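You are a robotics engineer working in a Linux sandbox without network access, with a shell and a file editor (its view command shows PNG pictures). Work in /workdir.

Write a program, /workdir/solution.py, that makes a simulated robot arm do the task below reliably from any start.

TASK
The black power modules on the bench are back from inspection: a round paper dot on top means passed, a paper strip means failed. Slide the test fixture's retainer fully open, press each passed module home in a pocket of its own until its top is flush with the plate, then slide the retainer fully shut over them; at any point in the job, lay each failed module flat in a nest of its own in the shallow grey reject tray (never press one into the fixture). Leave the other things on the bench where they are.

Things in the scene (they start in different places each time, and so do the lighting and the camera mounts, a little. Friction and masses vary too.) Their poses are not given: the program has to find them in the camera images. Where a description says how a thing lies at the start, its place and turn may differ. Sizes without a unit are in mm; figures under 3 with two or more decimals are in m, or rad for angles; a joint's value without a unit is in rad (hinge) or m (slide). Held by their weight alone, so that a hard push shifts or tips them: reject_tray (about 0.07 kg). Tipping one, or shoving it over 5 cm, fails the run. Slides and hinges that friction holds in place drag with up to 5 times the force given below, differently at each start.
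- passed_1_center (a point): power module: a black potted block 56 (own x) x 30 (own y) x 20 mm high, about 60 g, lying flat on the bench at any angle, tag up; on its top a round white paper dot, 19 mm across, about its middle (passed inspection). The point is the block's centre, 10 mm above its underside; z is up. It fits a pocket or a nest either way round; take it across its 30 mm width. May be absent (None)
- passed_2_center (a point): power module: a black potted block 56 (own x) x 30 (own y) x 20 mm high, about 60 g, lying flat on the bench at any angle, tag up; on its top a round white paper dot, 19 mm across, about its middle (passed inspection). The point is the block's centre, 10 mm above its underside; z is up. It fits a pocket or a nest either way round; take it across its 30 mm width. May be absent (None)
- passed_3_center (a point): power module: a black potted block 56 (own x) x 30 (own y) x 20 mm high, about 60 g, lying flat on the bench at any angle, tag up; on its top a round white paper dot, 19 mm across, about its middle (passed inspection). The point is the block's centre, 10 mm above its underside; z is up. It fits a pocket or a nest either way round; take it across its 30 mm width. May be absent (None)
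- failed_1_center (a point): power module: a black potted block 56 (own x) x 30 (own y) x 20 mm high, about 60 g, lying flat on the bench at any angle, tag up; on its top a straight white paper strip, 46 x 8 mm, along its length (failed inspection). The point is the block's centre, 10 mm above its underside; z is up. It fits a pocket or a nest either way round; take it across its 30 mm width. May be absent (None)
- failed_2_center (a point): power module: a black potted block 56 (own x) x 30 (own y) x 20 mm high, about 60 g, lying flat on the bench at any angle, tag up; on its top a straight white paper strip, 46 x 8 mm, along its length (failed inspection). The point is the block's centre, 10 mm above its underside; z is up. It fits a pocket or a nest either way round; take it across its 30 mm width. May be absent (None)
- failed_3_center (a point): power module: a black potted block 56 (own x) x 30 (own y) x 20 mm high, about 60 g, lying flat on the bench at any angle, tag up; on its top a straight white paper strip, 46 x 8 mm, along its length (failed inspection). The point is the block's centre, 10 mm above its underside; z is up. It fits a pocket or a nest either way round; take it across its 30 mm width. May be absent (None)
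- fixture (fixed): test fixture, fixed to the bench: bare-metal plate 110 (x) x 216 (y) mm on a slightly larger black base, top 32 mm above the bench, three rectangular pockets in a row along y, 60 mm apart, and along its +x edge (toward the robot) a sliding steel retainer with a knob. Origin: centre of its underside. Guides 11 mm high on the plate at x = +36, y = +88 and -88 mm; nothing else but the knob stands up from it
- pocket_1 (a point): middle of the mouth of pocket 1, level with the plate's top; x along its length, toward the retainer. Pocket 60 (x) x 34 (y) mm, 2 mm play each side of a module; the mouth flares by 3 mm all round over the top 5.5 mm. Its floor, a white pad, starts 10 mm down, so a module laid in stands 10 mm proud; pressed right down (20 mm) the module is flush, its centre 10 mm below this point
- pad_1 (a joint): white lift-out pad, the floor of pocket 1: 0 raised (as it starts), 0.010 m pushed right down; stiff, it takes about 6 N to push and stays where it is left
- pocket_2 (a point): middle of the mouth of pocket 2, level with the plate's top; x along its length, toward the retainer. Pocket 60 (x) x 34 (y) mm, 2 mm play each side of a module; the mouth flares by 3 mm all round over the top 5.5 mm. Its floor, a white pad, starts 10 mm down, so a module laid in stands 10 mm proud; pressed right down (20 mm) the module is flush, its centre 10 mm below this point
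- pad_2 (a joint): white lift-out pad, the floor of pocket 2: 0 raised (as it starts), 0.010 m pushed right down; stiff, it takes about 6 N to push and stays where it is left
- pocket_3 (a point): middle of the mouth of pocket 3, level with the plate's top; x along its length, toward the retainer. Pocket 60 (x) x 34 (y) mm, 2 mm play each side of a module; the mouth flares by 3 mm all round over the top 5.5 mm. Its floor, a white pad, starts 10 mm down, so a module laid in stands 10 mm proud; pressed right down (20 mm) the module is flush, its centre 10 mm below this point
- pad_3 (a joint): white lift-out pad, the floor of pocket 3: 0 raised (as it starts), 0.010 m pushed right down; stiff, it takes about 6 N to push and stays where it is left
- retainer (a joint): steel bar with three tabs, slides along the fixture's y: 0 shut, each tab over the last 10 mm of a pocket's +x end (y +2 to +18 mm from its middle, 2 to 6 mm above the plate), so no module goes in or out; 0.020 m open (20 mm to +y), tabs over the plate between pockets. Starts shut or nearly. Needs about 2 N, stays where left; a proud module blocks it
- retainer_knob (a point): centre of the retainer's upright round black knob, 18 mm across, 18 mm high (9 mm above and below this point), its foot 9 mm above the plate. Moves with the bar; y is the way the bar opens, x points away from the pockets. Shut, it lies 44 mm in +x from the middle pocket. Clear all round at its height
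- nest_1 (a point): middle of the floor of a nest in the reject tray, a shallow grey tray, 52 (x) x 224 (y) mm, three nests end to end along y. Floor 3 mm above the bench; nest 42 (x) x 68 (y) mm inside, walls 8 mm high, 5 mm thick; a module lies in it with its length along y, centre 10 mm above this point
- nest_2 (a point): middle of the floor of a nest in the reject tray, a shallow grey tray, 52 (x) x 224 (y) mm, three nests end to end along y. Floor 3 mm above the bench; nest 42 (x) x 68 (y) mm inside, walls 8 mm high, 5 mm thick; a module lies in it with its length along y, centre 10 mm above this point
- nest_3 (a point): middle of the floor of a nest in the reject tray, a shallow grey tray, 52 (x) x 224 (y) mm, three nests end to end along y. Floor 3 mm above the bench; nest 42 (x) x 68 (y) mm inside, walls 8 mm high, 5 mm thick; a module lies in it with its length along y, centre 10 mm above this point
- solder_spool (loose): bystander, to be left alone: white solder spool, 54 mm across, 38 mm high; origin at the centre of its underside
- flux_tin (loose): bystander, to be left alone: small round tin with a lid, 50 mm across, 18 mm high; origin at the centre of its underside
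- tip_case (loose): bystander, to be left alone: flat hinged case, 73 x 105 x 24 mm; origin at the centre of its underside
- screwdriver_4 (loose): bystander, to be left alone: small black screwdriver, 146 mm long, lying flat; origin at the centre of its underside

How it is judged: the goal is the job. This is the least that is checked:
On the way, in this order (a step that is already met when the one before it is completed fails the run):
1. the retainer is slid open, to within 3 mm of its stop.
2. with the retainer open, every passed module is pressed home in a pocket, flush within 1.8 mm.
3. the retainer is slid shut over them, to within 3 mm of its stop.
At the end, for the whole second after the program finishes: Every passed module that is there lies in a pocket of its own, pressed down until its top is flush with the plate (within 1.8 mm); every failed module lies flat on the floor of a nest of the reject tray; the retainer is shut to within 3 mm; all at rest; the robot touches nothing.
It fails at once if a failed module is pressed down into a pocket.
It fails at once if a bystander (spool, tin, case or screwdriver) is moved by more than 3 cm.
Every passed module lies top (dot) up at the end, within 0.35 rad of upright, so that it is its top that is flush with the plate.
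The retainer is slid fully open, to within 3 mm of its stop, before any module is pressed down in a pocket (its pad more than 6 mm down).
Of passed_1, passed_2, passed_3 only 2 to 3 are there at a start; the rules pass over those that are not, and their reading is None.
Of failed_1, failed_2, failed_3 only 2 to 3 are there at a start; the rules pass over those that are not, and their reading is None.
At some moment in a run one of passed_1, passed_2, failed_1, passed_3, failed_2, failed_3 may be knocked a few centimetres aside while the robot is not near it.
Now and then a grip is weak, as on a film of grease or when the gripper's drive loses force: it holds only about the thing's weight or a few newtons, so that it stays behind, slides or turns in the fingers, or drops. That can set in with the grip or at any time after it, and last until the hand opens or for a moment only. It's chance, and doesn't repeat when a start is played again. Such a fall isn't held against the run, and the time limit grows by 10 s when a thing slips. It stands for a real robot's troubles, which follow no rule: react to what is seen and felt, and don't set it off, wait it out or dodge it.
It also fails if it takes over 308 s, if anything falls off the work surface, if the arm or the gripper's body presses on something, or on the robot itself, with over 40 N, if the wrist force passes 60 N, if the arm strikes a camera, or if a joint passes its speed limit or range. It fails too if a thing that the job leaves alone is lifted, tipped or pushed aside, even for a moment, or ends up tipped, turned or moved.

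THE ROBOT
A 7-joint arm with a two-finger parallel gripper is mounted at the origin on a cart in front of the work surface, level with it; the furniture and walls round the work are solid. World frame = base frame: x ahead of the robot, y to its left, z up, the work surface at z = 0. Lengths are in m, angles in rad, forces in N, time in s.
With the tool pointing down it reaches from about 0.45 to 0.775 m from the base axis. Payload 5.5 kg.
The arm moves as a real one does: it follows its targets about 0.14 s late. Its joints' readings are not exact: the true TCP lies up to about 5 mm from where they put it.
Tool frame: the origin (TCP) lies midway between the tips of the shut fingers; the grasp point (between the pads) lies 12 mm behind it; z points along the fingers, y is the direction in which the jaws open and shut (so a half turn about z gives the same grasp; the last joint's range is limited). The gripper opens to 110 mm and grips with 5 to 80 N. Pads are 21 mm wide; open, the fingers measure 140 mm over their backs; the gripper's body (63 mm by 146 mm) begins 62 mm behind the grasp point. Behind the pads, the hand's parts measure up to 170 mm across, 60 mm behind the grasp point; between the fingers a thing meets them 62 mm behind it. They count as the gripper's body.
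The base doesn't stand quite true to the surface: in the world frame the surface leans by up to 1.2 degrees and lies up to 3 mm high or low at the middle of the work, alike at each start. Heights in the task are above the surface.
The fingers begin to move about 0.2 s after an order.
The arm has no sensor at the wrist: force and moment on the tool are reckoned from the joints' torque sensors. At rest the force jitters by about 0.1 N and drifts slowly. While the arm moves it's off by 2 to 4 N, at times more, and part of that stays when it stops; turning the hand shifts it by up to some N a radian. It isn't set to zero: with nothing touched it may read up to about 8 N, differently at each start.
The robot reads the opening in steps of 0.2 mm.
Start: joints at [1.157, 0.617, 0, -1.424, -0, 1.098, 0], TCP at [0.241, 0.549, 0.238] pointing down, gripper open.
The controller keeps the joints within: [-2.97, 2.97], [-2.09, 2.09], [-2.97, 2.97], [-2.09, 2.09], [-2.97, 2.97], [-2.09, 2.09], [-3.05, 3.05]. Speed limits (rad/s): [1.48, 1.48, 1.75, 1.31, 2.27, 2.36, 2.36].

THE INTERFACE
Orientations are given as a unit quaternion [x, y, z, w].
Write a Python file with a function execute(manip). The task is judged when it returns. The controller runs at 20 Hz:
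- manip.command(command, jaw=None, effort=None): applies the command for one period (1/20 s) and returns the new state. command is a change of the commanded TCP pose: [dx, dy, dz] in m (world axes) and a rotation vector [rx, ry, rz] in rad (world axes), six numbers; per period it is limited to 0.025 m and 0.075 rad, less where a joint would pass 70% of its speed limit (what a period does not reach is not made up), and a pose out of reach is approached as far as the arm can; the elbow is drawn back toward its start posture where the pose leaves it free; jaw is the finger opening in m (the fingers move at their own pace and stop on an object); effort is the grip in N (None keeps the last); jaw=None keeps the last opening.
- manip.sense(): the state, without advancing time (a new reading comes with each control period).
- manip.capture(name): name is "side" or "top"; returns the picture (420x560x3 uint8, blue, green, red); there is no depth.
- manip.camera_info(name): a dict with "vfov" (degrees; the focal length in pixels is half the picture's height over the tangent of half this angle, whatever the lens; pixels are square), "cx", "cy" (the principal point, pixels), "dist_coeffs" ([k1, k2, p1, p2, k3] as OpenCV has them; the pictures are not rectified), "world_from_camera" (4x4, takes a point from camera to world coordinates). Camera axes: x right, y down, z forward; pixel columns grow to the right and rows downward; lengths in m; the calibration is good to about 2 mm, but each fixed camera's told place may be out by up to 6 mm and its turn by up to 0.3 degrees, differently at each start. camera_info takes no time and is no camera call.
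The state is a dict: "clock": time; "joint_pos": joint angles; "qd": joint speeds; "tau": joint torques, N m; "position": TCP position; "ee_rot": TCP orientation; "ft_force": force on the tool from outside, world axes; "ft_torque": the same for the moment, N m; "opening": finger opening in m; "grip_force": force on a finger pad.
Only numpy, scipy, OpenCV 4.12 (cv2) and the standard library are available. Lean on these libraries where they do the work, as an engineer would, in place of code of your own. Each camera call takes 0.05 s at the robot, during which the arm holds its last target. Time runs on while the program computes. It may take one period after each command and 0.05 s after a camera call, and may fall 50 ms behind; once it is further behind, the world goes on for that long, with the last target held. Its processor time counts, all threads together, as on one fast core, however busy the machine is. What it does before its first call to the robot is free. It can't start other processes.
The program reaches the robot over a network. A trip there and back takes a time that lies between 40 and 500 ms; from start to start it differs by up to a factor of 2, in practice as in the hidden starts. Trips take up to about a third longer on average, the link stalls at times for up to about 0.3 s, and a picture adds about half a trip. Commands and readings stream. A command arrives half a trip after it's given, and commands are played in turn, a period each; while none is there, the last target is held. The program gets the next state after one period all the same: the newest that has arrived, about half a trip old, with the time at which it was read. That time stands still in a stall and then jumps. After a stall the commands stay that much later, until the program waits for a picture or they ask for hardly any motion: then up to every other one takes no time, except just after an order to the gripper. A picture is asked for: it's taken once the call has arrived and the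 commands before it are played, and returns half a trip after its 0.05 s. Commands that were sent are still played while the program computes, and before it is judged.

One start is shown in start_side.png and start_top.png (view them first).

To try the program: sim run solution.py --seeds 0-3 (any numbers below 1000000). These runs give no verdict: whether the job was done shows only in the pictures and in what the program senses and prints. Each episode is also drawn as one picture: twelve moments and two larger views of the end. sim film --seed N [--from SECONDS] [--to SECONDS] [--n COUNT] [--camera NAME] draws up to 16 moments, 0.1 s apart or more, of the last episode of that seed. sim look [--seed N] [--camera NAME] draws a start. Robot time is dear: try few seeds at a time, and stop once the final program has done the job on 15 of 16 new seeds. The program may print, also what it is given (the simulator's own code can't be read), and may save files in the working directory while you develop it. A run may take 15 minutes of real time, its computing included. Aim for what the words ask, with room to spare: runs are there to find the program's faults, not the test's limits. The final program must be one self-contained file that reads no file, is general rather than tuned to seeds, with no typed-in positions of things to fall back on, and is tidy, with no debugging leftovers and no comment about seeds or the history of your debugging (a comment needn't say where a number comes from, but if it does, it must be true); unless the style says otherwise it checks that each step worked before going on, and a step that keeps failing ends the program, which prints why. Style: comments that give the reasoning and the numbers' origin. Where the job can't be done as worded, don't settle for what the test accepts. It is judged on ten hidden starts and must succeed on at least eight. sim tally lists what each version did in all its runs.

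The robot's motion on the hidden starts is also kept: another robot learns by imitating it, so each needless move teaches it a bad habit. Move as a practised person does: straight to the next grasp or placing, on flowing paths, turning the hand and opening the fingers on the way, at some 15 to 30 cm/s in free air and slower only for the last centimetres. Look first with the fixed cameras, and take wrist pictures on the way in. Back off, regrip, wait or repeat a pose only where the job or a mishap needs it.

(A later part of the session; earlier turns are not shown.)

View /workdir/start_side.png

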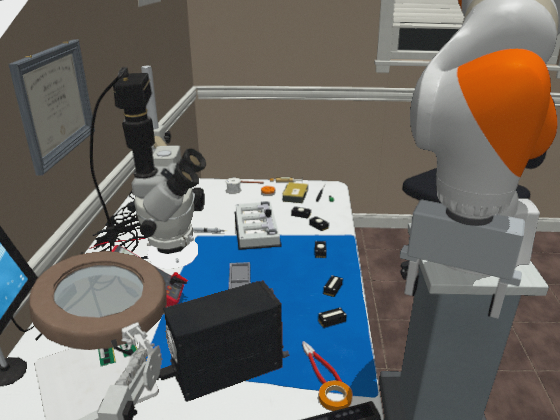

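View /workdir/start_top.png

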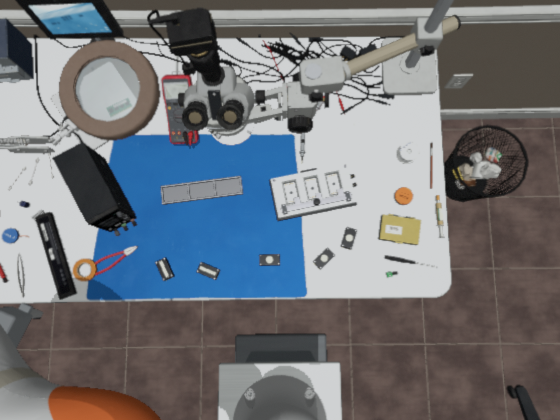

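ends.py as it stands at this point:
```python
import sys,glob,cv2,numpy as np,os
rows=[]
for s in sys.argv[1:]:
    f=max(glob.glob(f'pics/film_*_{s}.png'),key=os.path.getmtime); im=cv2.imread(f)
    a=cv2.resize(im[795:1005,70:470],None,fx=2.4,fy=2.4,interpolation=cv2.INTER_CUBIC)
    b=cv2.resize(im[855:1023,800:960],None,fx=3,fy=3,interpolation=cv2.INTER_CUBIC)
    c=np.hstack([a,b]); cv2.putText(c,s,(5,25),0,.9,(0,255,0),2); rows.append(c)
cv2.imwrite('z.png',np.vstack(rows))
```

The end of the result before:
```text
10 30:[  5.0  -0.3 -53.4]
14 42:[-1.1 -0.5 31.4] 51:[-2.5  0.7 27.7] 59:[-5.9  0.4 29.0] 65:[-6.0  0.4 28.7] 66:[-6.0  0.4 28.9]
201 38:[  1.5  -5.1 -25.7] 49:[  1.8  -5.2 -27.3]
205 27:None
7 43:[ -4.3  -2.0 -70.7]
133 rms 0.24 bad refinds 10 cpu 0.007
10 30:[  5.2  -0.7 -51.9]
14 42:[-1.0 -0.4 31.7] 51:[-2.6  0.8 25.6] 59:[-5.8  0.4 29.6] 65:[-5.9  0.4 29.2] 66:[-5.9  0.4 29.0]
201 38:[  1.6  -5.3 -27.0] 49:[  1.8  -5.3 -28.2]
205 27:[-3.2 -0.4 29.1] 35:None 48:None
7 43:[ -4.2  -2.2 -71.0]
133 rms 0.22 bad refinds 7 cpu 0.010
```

```bash
cd /workdir && awk 'length>110{print FNR}' solution.py; cp solution.py v_d.py; sim run solution.py --seeds 215 | grep -v drawn; sim run solution.py --seeds 220-222 | grep -v drawn
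cat > ends.py <<'P'
import sys,glob,cv2,numpy as np,os
rows=[]
for s in sys.argv[1:]:
    f=max(glob.glob(f'pics/film_*_{s}.png'),key=os.path.getmtime); im=cv2.imread(f)
    a=cv2.resize(im[835:935,130:450],None,fx=4.8,fy=4.8,interpolation=cv2.INTER_CUBIC)
    b=cv2.resize(im[865:1005,820:930],(377,480),interpolation=cv2.INTER_CUBIC)
    c=np.hstack([a,b]); cv2.putText(c,s,(5,25),0,.9,(0,255,0),2); rows.append(c)
cv2.imwrite('z.png',np.vstack(rows))
P
python3 ends.py 215 220 221 222
```

View /workdir/z.png

```text
seed 215: ran (50.33 s, 0.17 s of it while the program computed)
  peaks (forces smoothed over 0.04 s; joint_speed as a share of its limit): {'wrist_N': 28.62, 'joint_speed': 0.57}
  printed:
    found 3 passed and 3 failed modules
    retainer open; the camera was off by -1.8, 3.4 mm
    pressed home: -0.7 mm from flush at 20 N
    pressed home: -0.3 mm from flush at 18 N
    pressed home: -0.6 mm from flush at 19 N
    retainer shut, -0.7 mm from where its stop should be
    job done
1 run
seed 220: ran (54.66 s, 0.38 s of it while the program computed)
  peaks (forces smoothed over 0.04 s; joint_speed as a share of its limit): {'wrist_N': 28.37, 'joint_speed': 0.56}
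  printed:
    found 3 passed and 3 failed modules
    retainer open; the camera was off by 1.1, 2.7 mm
    the module stayed behind: taking it again
    a module lies 62 mm from where it was expected
    the module stayed behind: taking it again
    pressed home: -0.1 mm from flush at 19 N
    pressed home: -0.2 mm from flush at 18 N
    pressed home: -0.1 mm from flush at 18 N
    retainer shut, -0.6 mm from where its stop should be
    job done
seed 221: ran (44.02 s, 0.16 s of it while the program computed)
  peaks (forces smoothed over 0.04 s; joint_speed as a share of its limit): {'wrist_N': 28.85, 'joint_speed': 0.57}
  printed:
    found 2 passed and 3 failed modules
    retainer open; the camera was off by -3.5, 4.3 mm
    pressed home: -0.1 mm from flush at 13 N
    pressed home: 0.0 mm from flush at 18 N
    retainer shut, -0.7 mm from where its stop should be
    job done
seed 222: ran (35.28 s, 0.17 s of it while the program computed)
  peaks (forces smoothed over 0.04 s; joint_speed as a share of its limit): {'wrist_N': 27.65, 'joint_speed': 0.57}
  printed:
    found 2 passed and 2 failed modules
    retainer open; the camera was off by -1.1, 0.3 mm
    pressed home: -0.3 mm from flush at 17 N
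    pressed home: -0.2 mm from flush at 18 N
    retainer shut, -0.6 mm from where its stop should be
    job done
3 run
```

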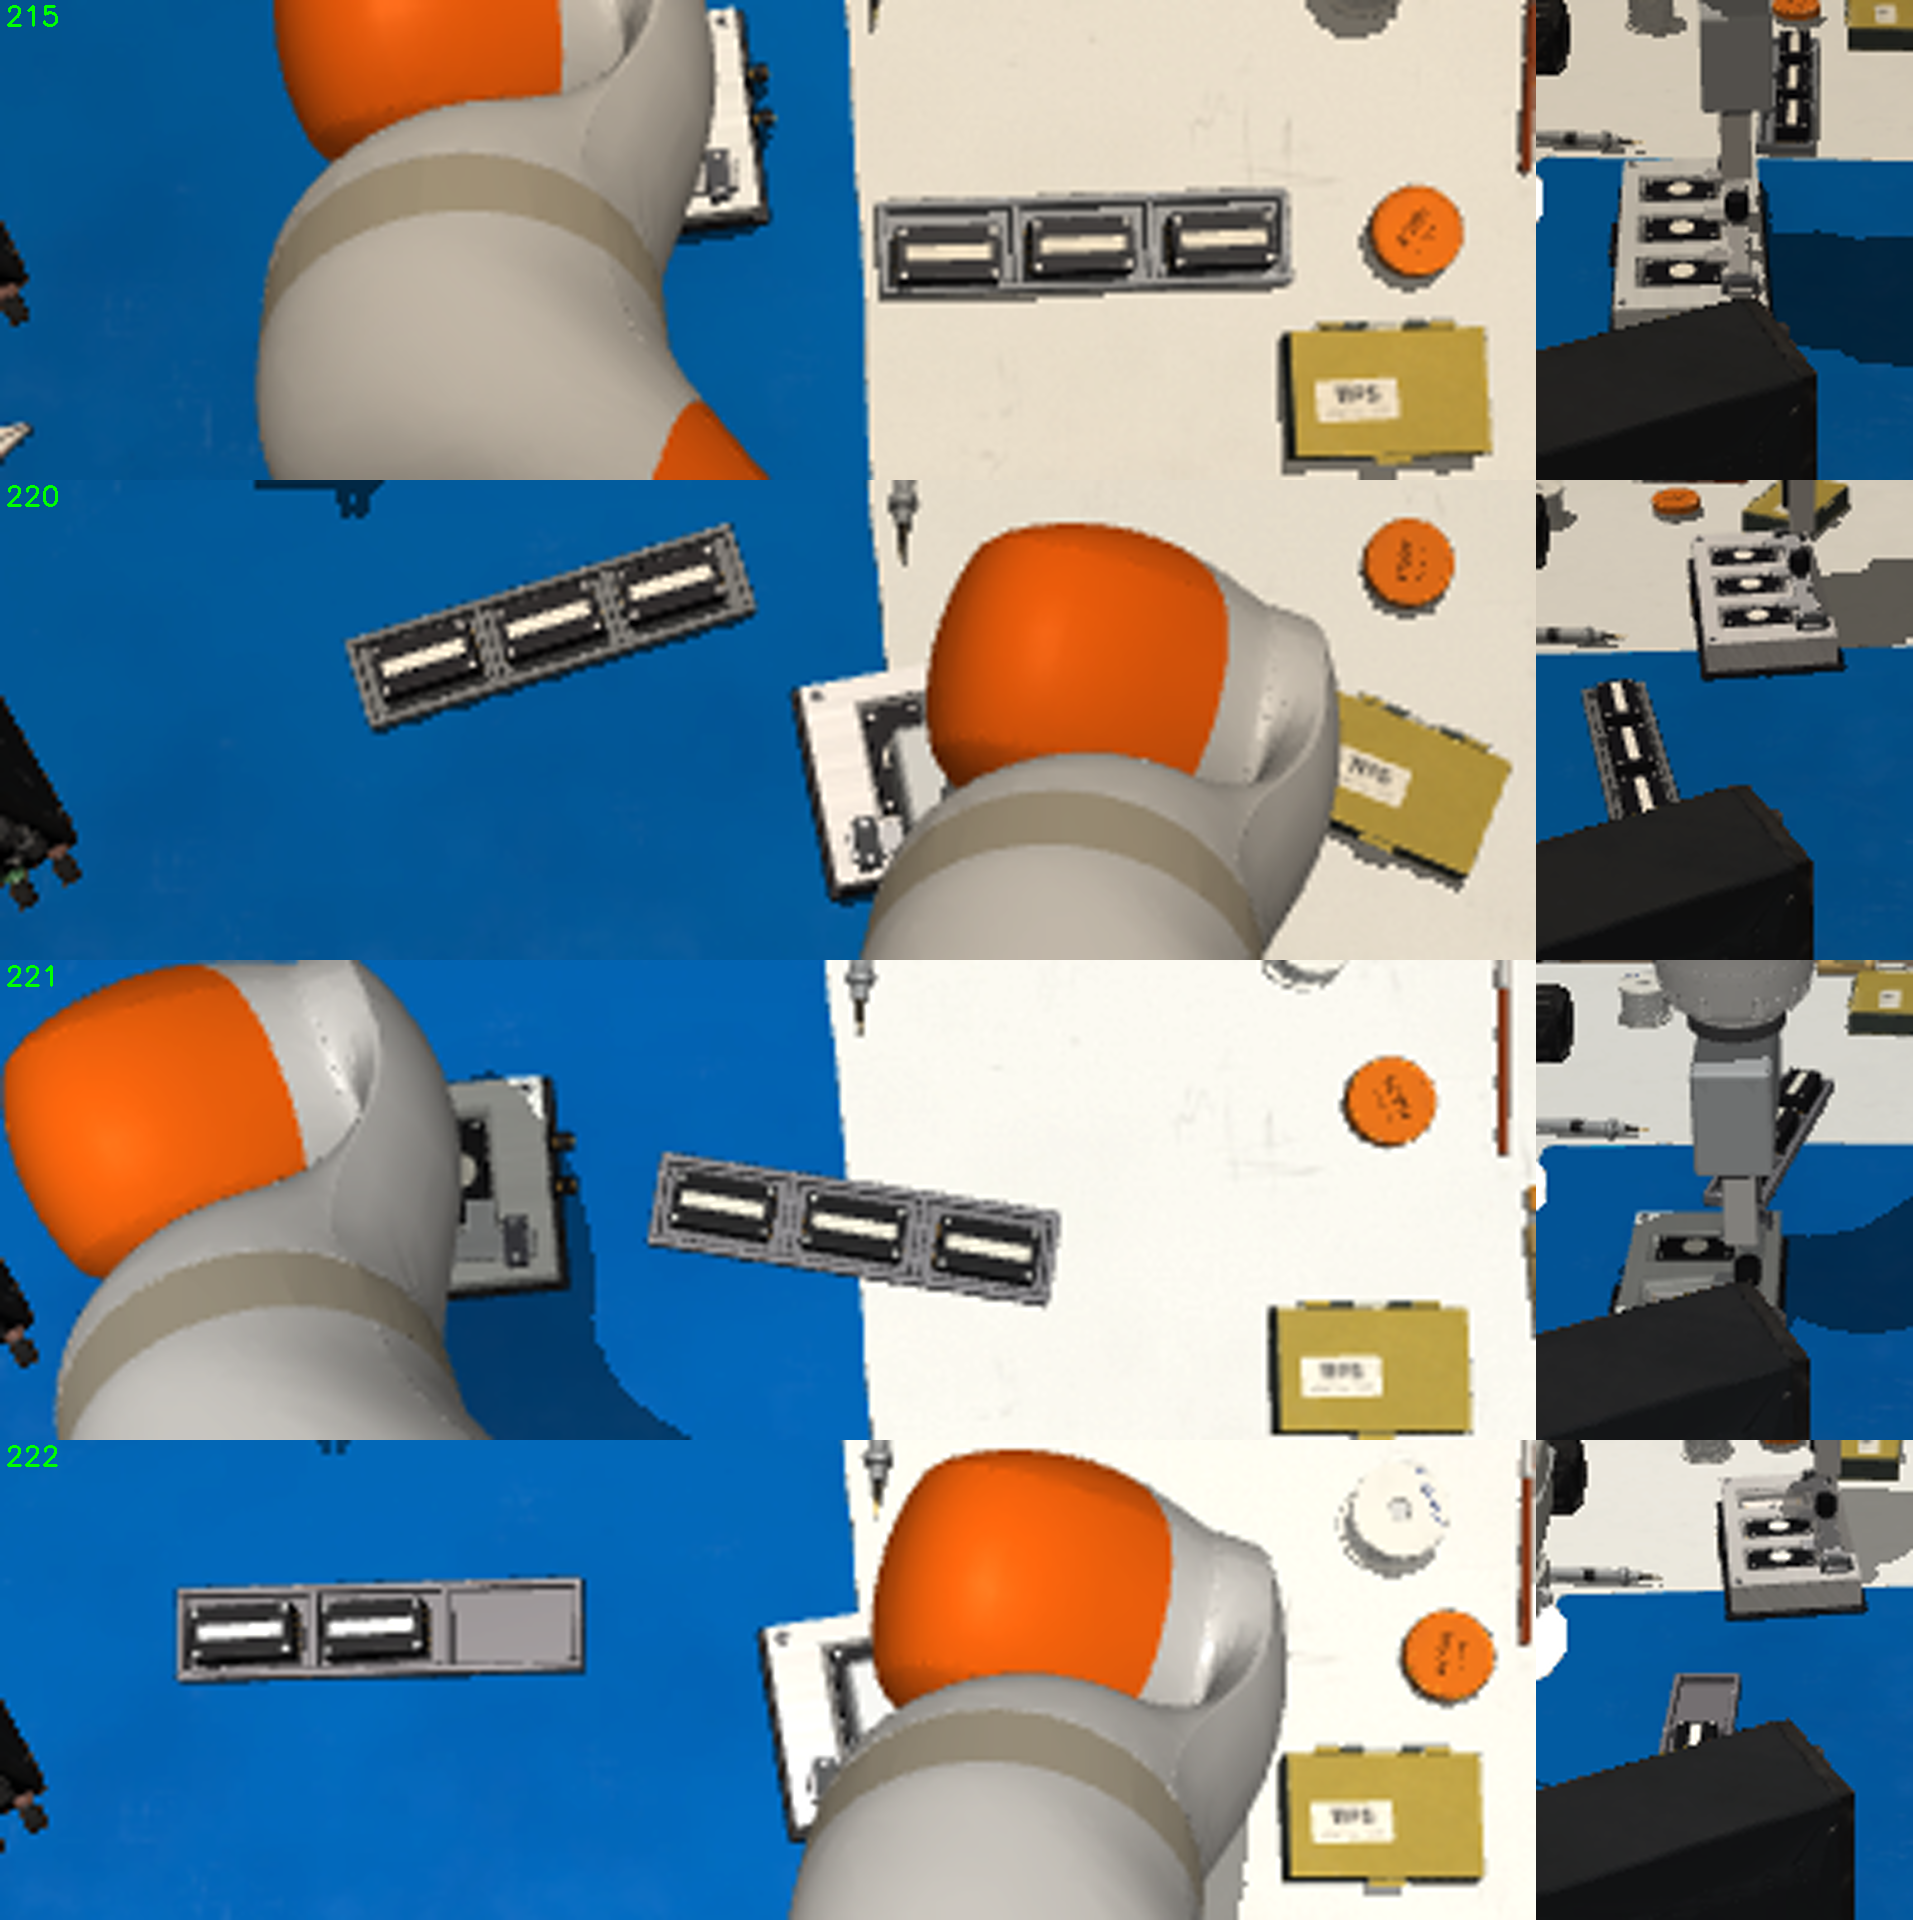

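```bash
cd /workdir && cat > byst.py <<'P'
import sys,glob,cv2,numpy as np,os,subprocess
rows=[]
for s in sys.argv[1:]:
    st=cv2.imread(subprocess.run(['sim','look','--seed',s,'--camera','top'],capture_output=True,text=True).stdout.split()[-1])
    en=cv2.imread(max(glob.glob(f'pics/film_*_{s}.png'),key=os.path.getmtime))[675:,:600]
    st=cv2.resize(st,(600,450),interpolation=cv2.INTER_AREA)
    c=np.hstack([x[130:330,40:480] for x in (st,en,cv2.absdiff(st,en))]); cv2.putText(c,s,(5,25),0,.8,(0,255,0),2); rows.append(c)
cv2.imwrite('zb.png',cv2.resize(np.vstack(rows),None,fx=1.3,fy=1.3))
P
sim run solution.py --seeds 223-226 | grep -v drawn; python3 ends.py 223 224 225 226; python3 byst.py 220 221 222 223 224 225 226
```

View /workdir/z.png

View /workdir/zb.png

```text
seed 223: ran (38.77 s, 0.17 s of it while the program computed)
  peaks (forces smoothed over 0.04 s; joint_speed as a share of its limit): {'wrist_N': 29.94, 'joint_speed': 0.56}
  printed:
    found 2 passed and 2 failed modules
    retainer open; the camera was off by 0.5, 9.3 mm
    pressed home: -0.4 mm from flush at 20 N
    pressed home: -0.2 mm from flush at 13 N
    retainer shut, -0.5 mm from where its stop should be
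    job done
seed 224: ran (50.43 s, 0.37 s of it while the program computed)
  peaks (forces smoothed over 0.04 s; joint_speed as a share of its limit): {'wrist_N': 29.48, 'joint_speed': 0.57}
  printed:
    found 3 passed and 2 failed modules
    retainer open; the camera was off by -6.3, 4.2 mm
    the module stayed behind: taking it again
    the module slipped out: looking for it
    pressed home: -0.3 mm from flush at 17 N
    pressed home: -0.1 mm from flush at 20 N
    pressed home: -0.1 mm from flush at 18 N
    stopped: a module can't be found tag up
seed 225: ran (48.13 s, 0.17 s of it while the program computed)
  peaks (forces smoothed over 0.04 s; joint_speed as a share of its limit): {'wrist_N': 28.21, 'joint_speed': 0.57}
  printed:
    found 2 passed and 2 failed modules
    retainer open; the camera was off by -0.8, 3.2 mm
    the module stayed behind: taking it again
    the reject touched down too soon: it will be laid again
    a module lies 13 mm from where it was expected
    the reject touched down too soon: it will be laid again
    pressed home: -0.1 mm from flush at 18 N
    pressed home: -0.3 mm from flush at 20 N
    retainer shut, -0.8 mm from where its stop should be
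    job done
seed 226: ran (42.31 s, 0.12 s of it while the program computed)
  peaks (forces smoothed over 0.04 s; joint_speed as a share of its limit): {'wrist_N': 29.43, 'joint_speed': 0.57}
  printed:
    found 2 passed and 2 failed modules
    retainer open; the camera was off by 4.6, -3.0 mm
    pressed home: -0.3 mm from flush at 19 N
    pressed home: -0.2 mm from flush at 18 N
    a module lies 9 mm from where it was expected
    retainer shut, -0.8 mm from where its stop should be
    job done
4 run
```

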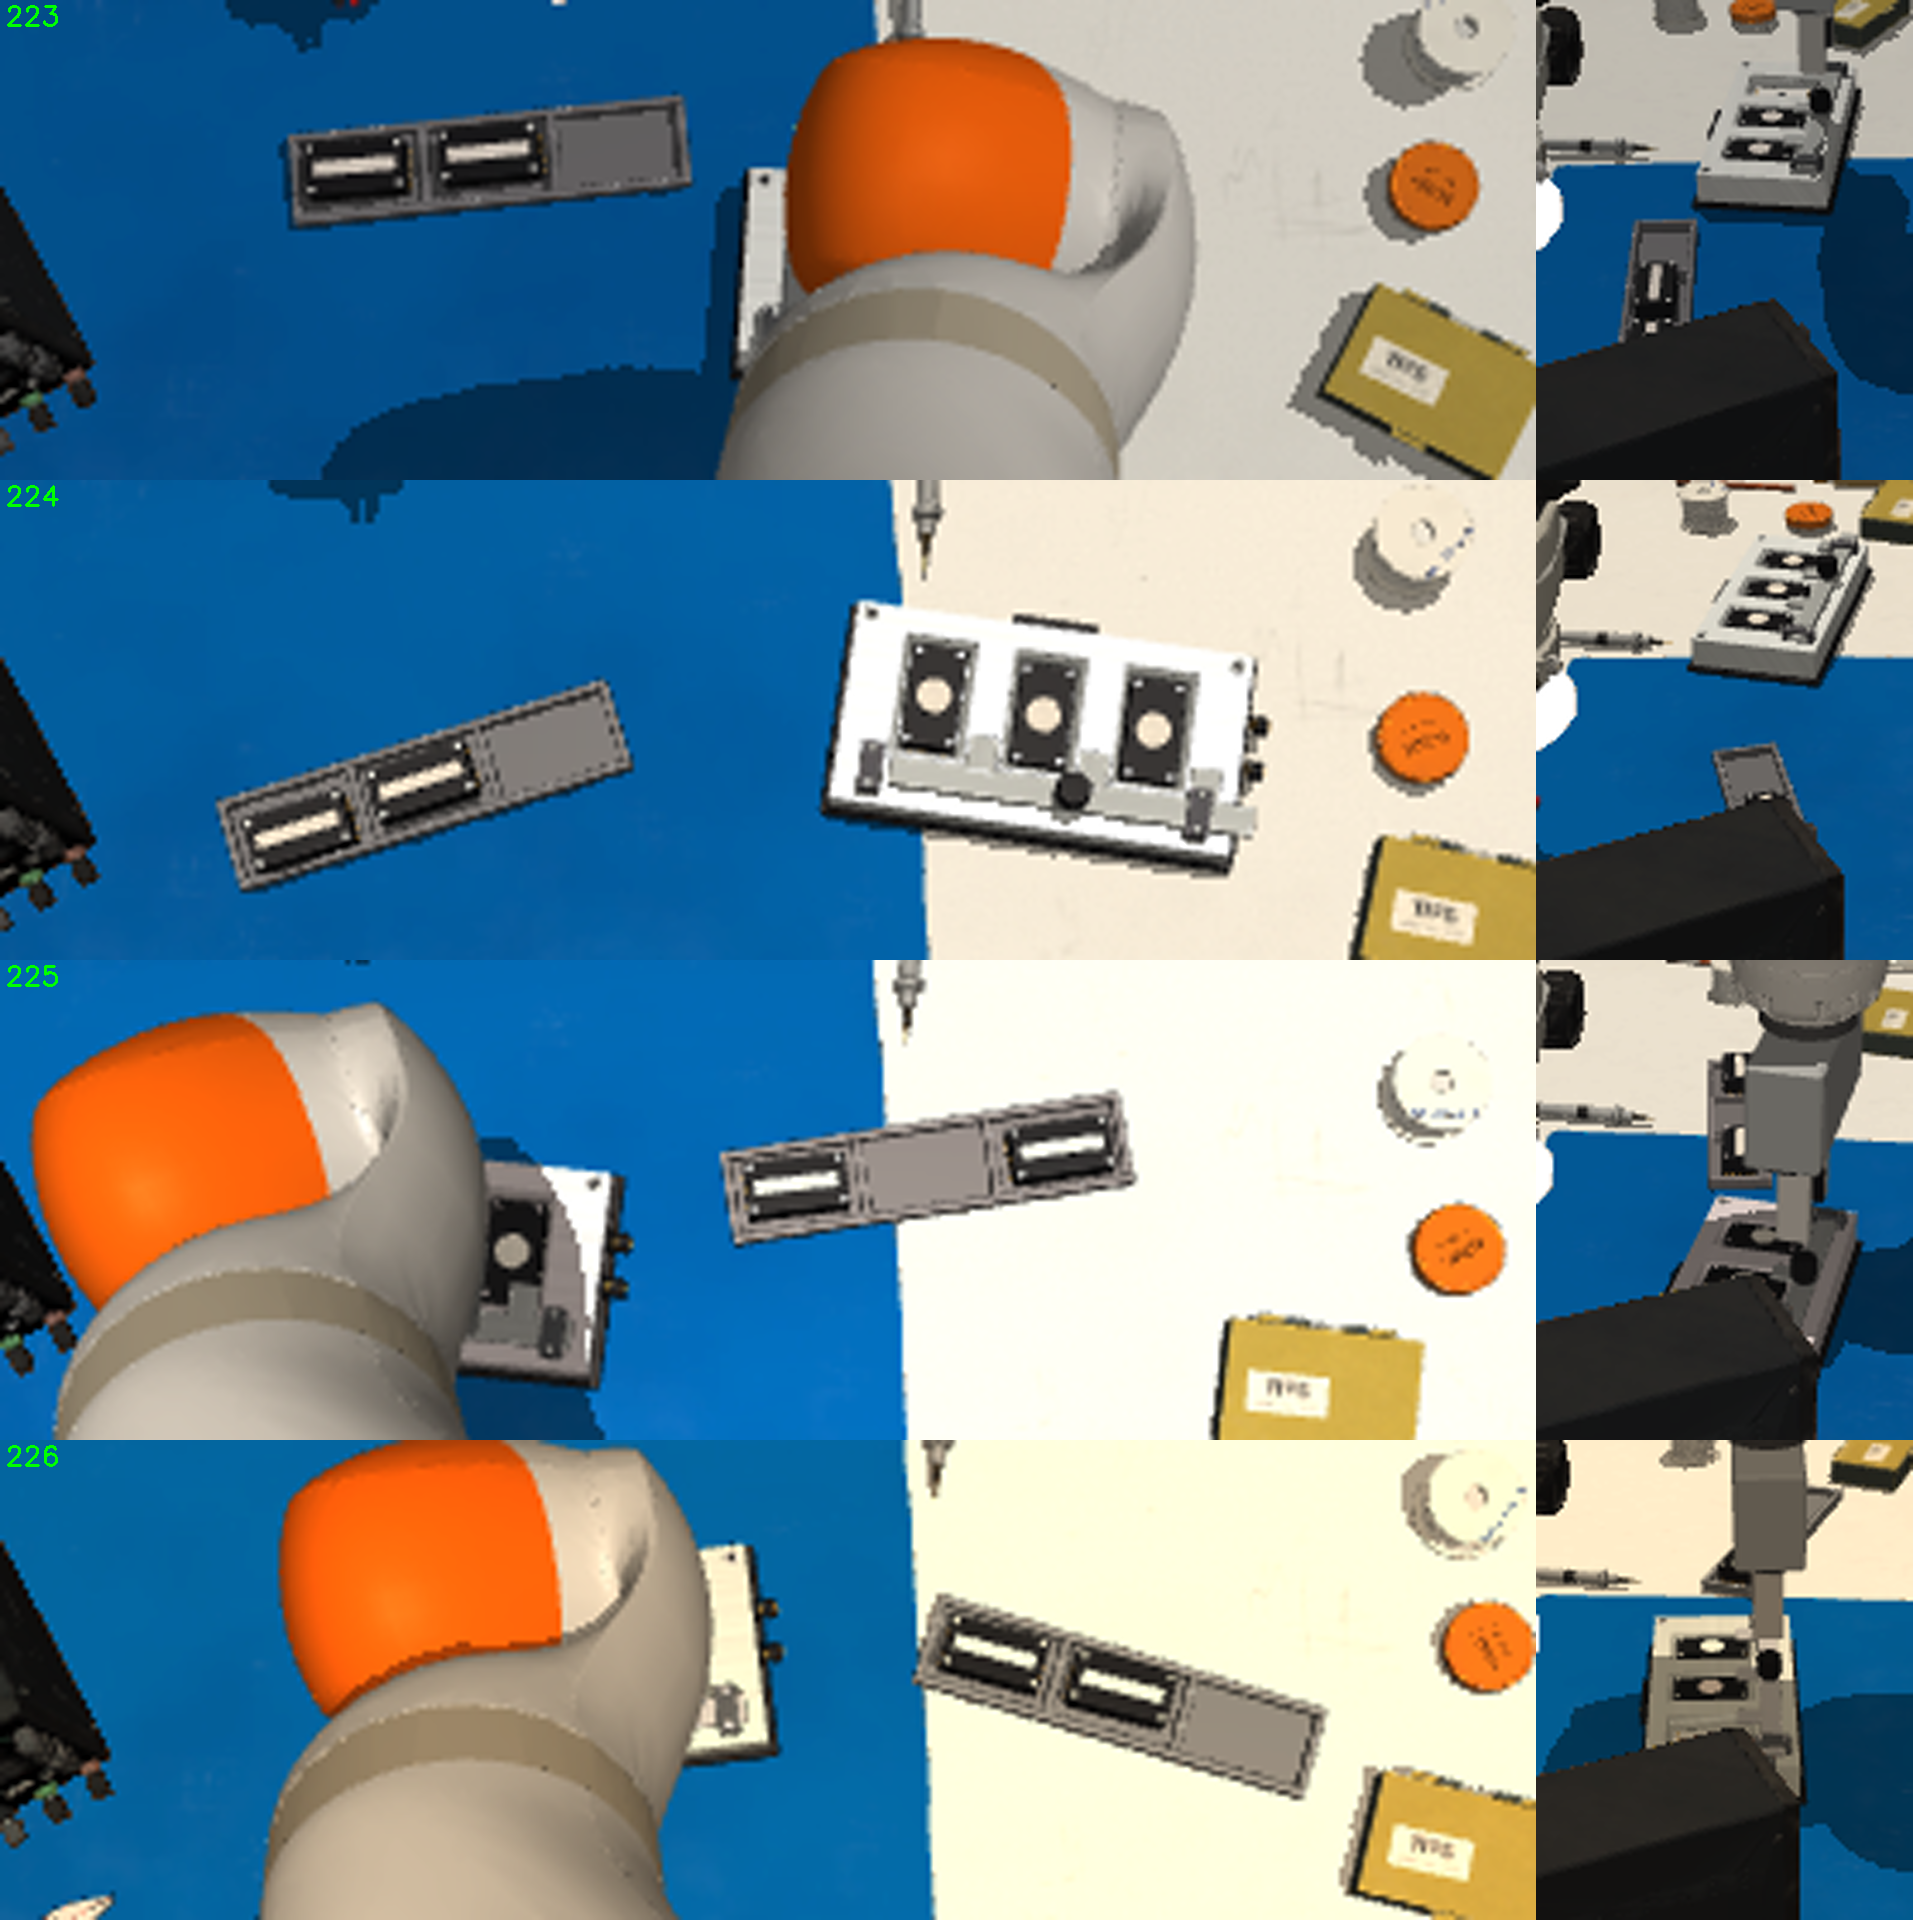

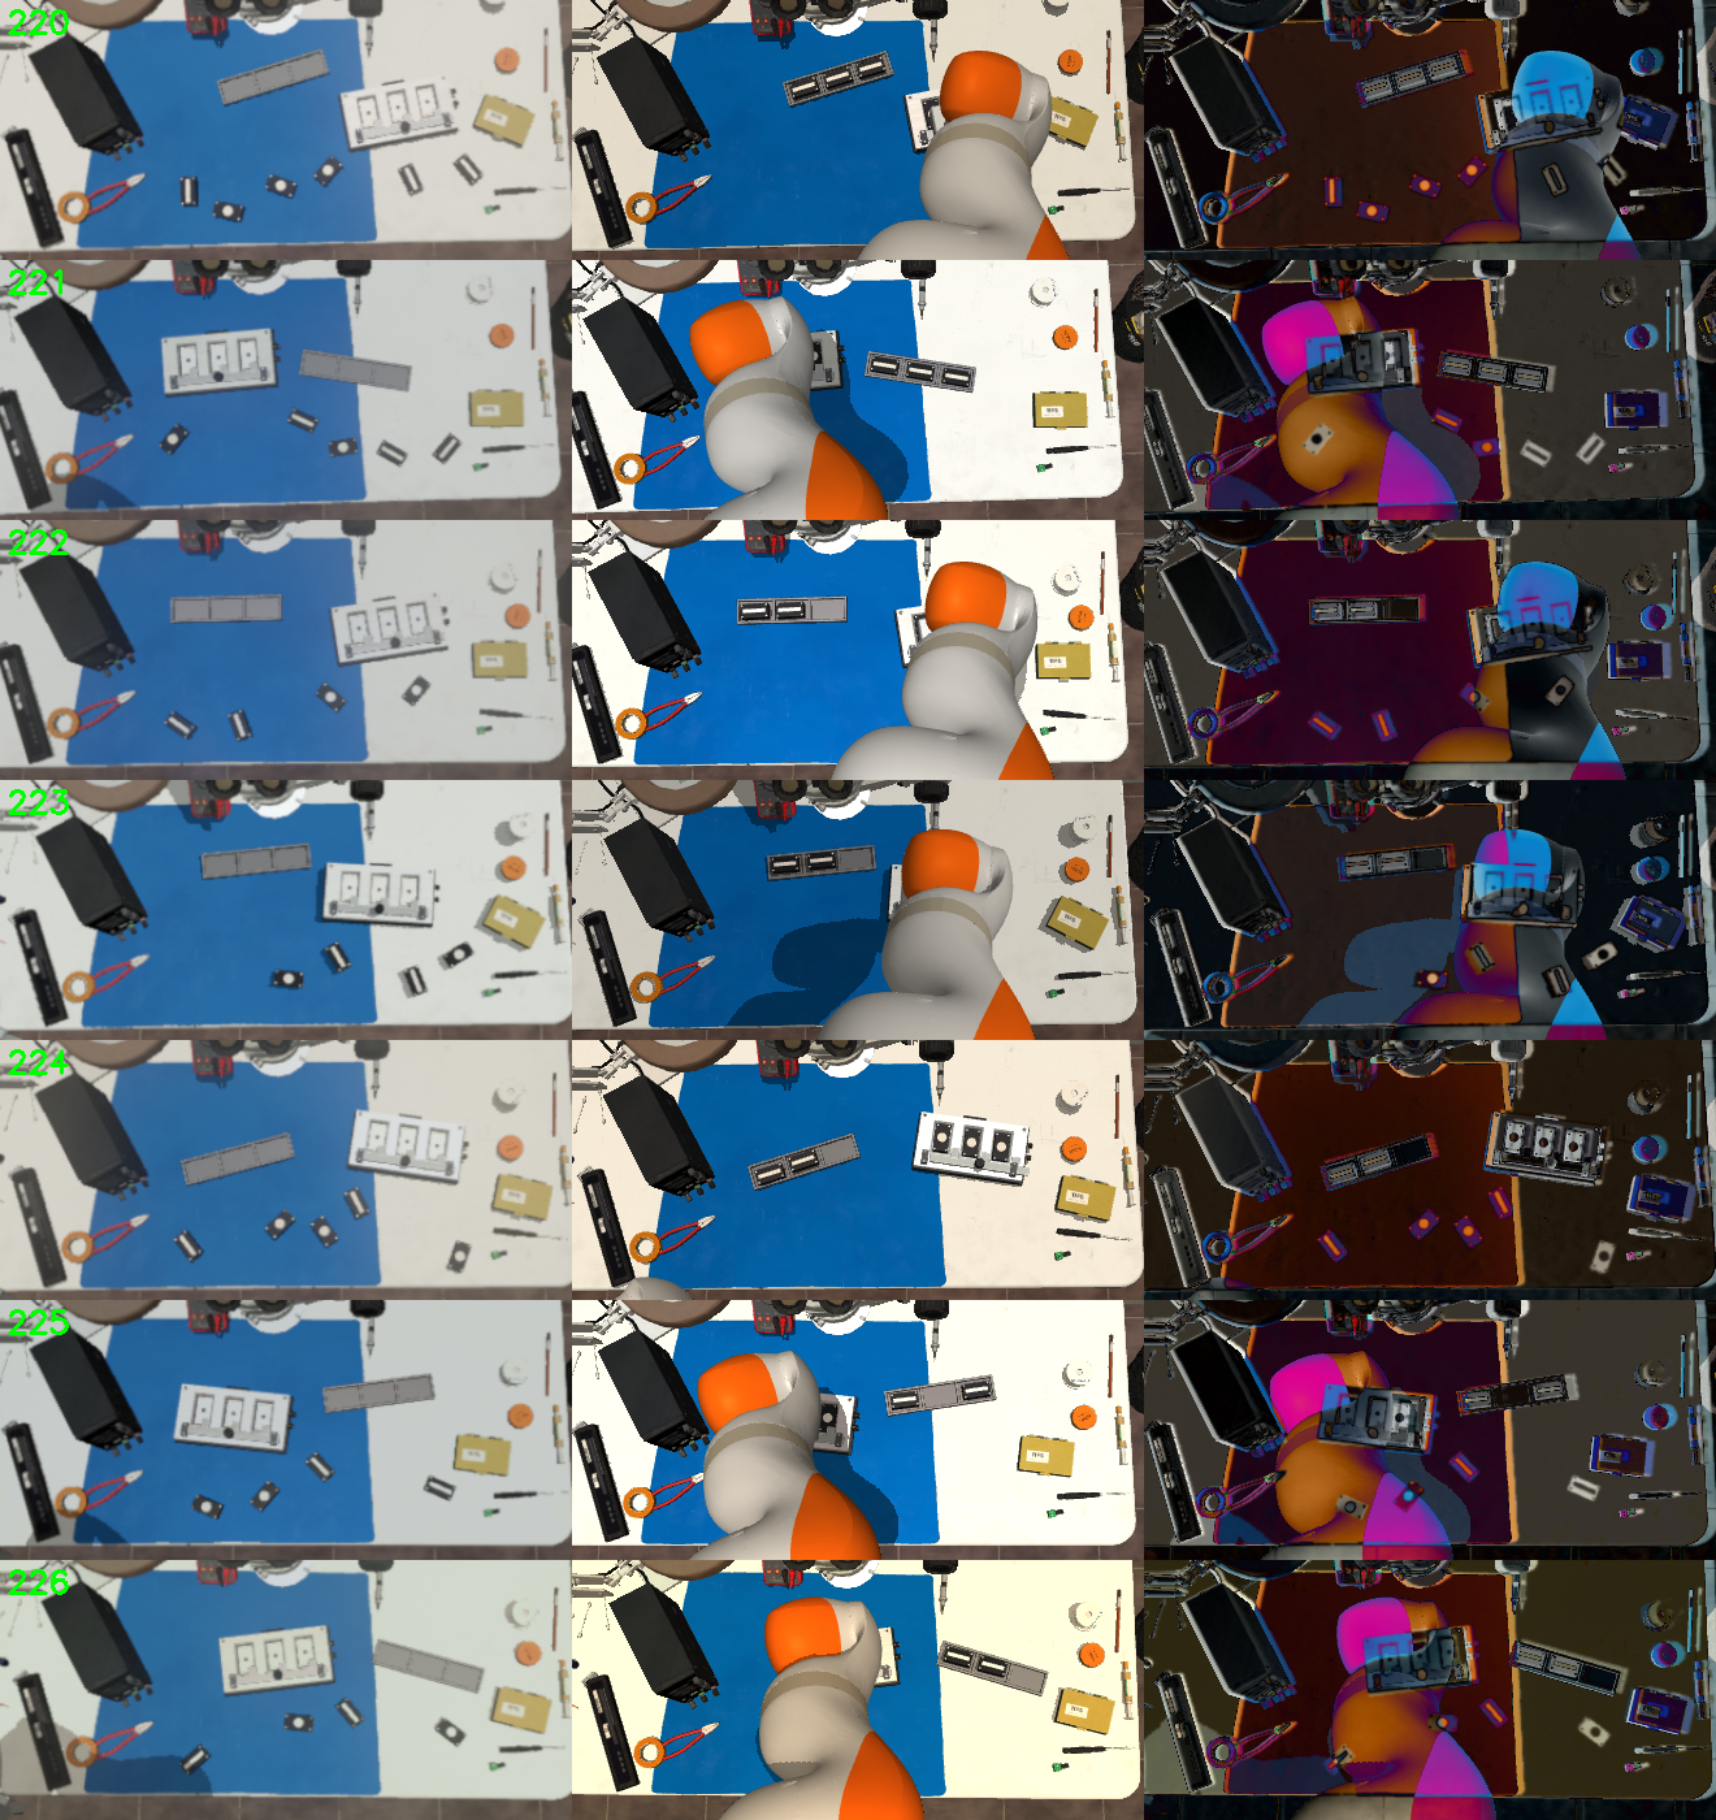

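```bash
cd /workdir && cp $(sim film --seed 224 --from 8 --to 24 --n 16 --camera top | awk '{print $NF}') a.png;  cp $(sim film --seed 225 --from 8 --to 28 --n 16 --camera top | awk '{print $NF}') b.png
```

View /workdir/a.png

View /workdir/b.png

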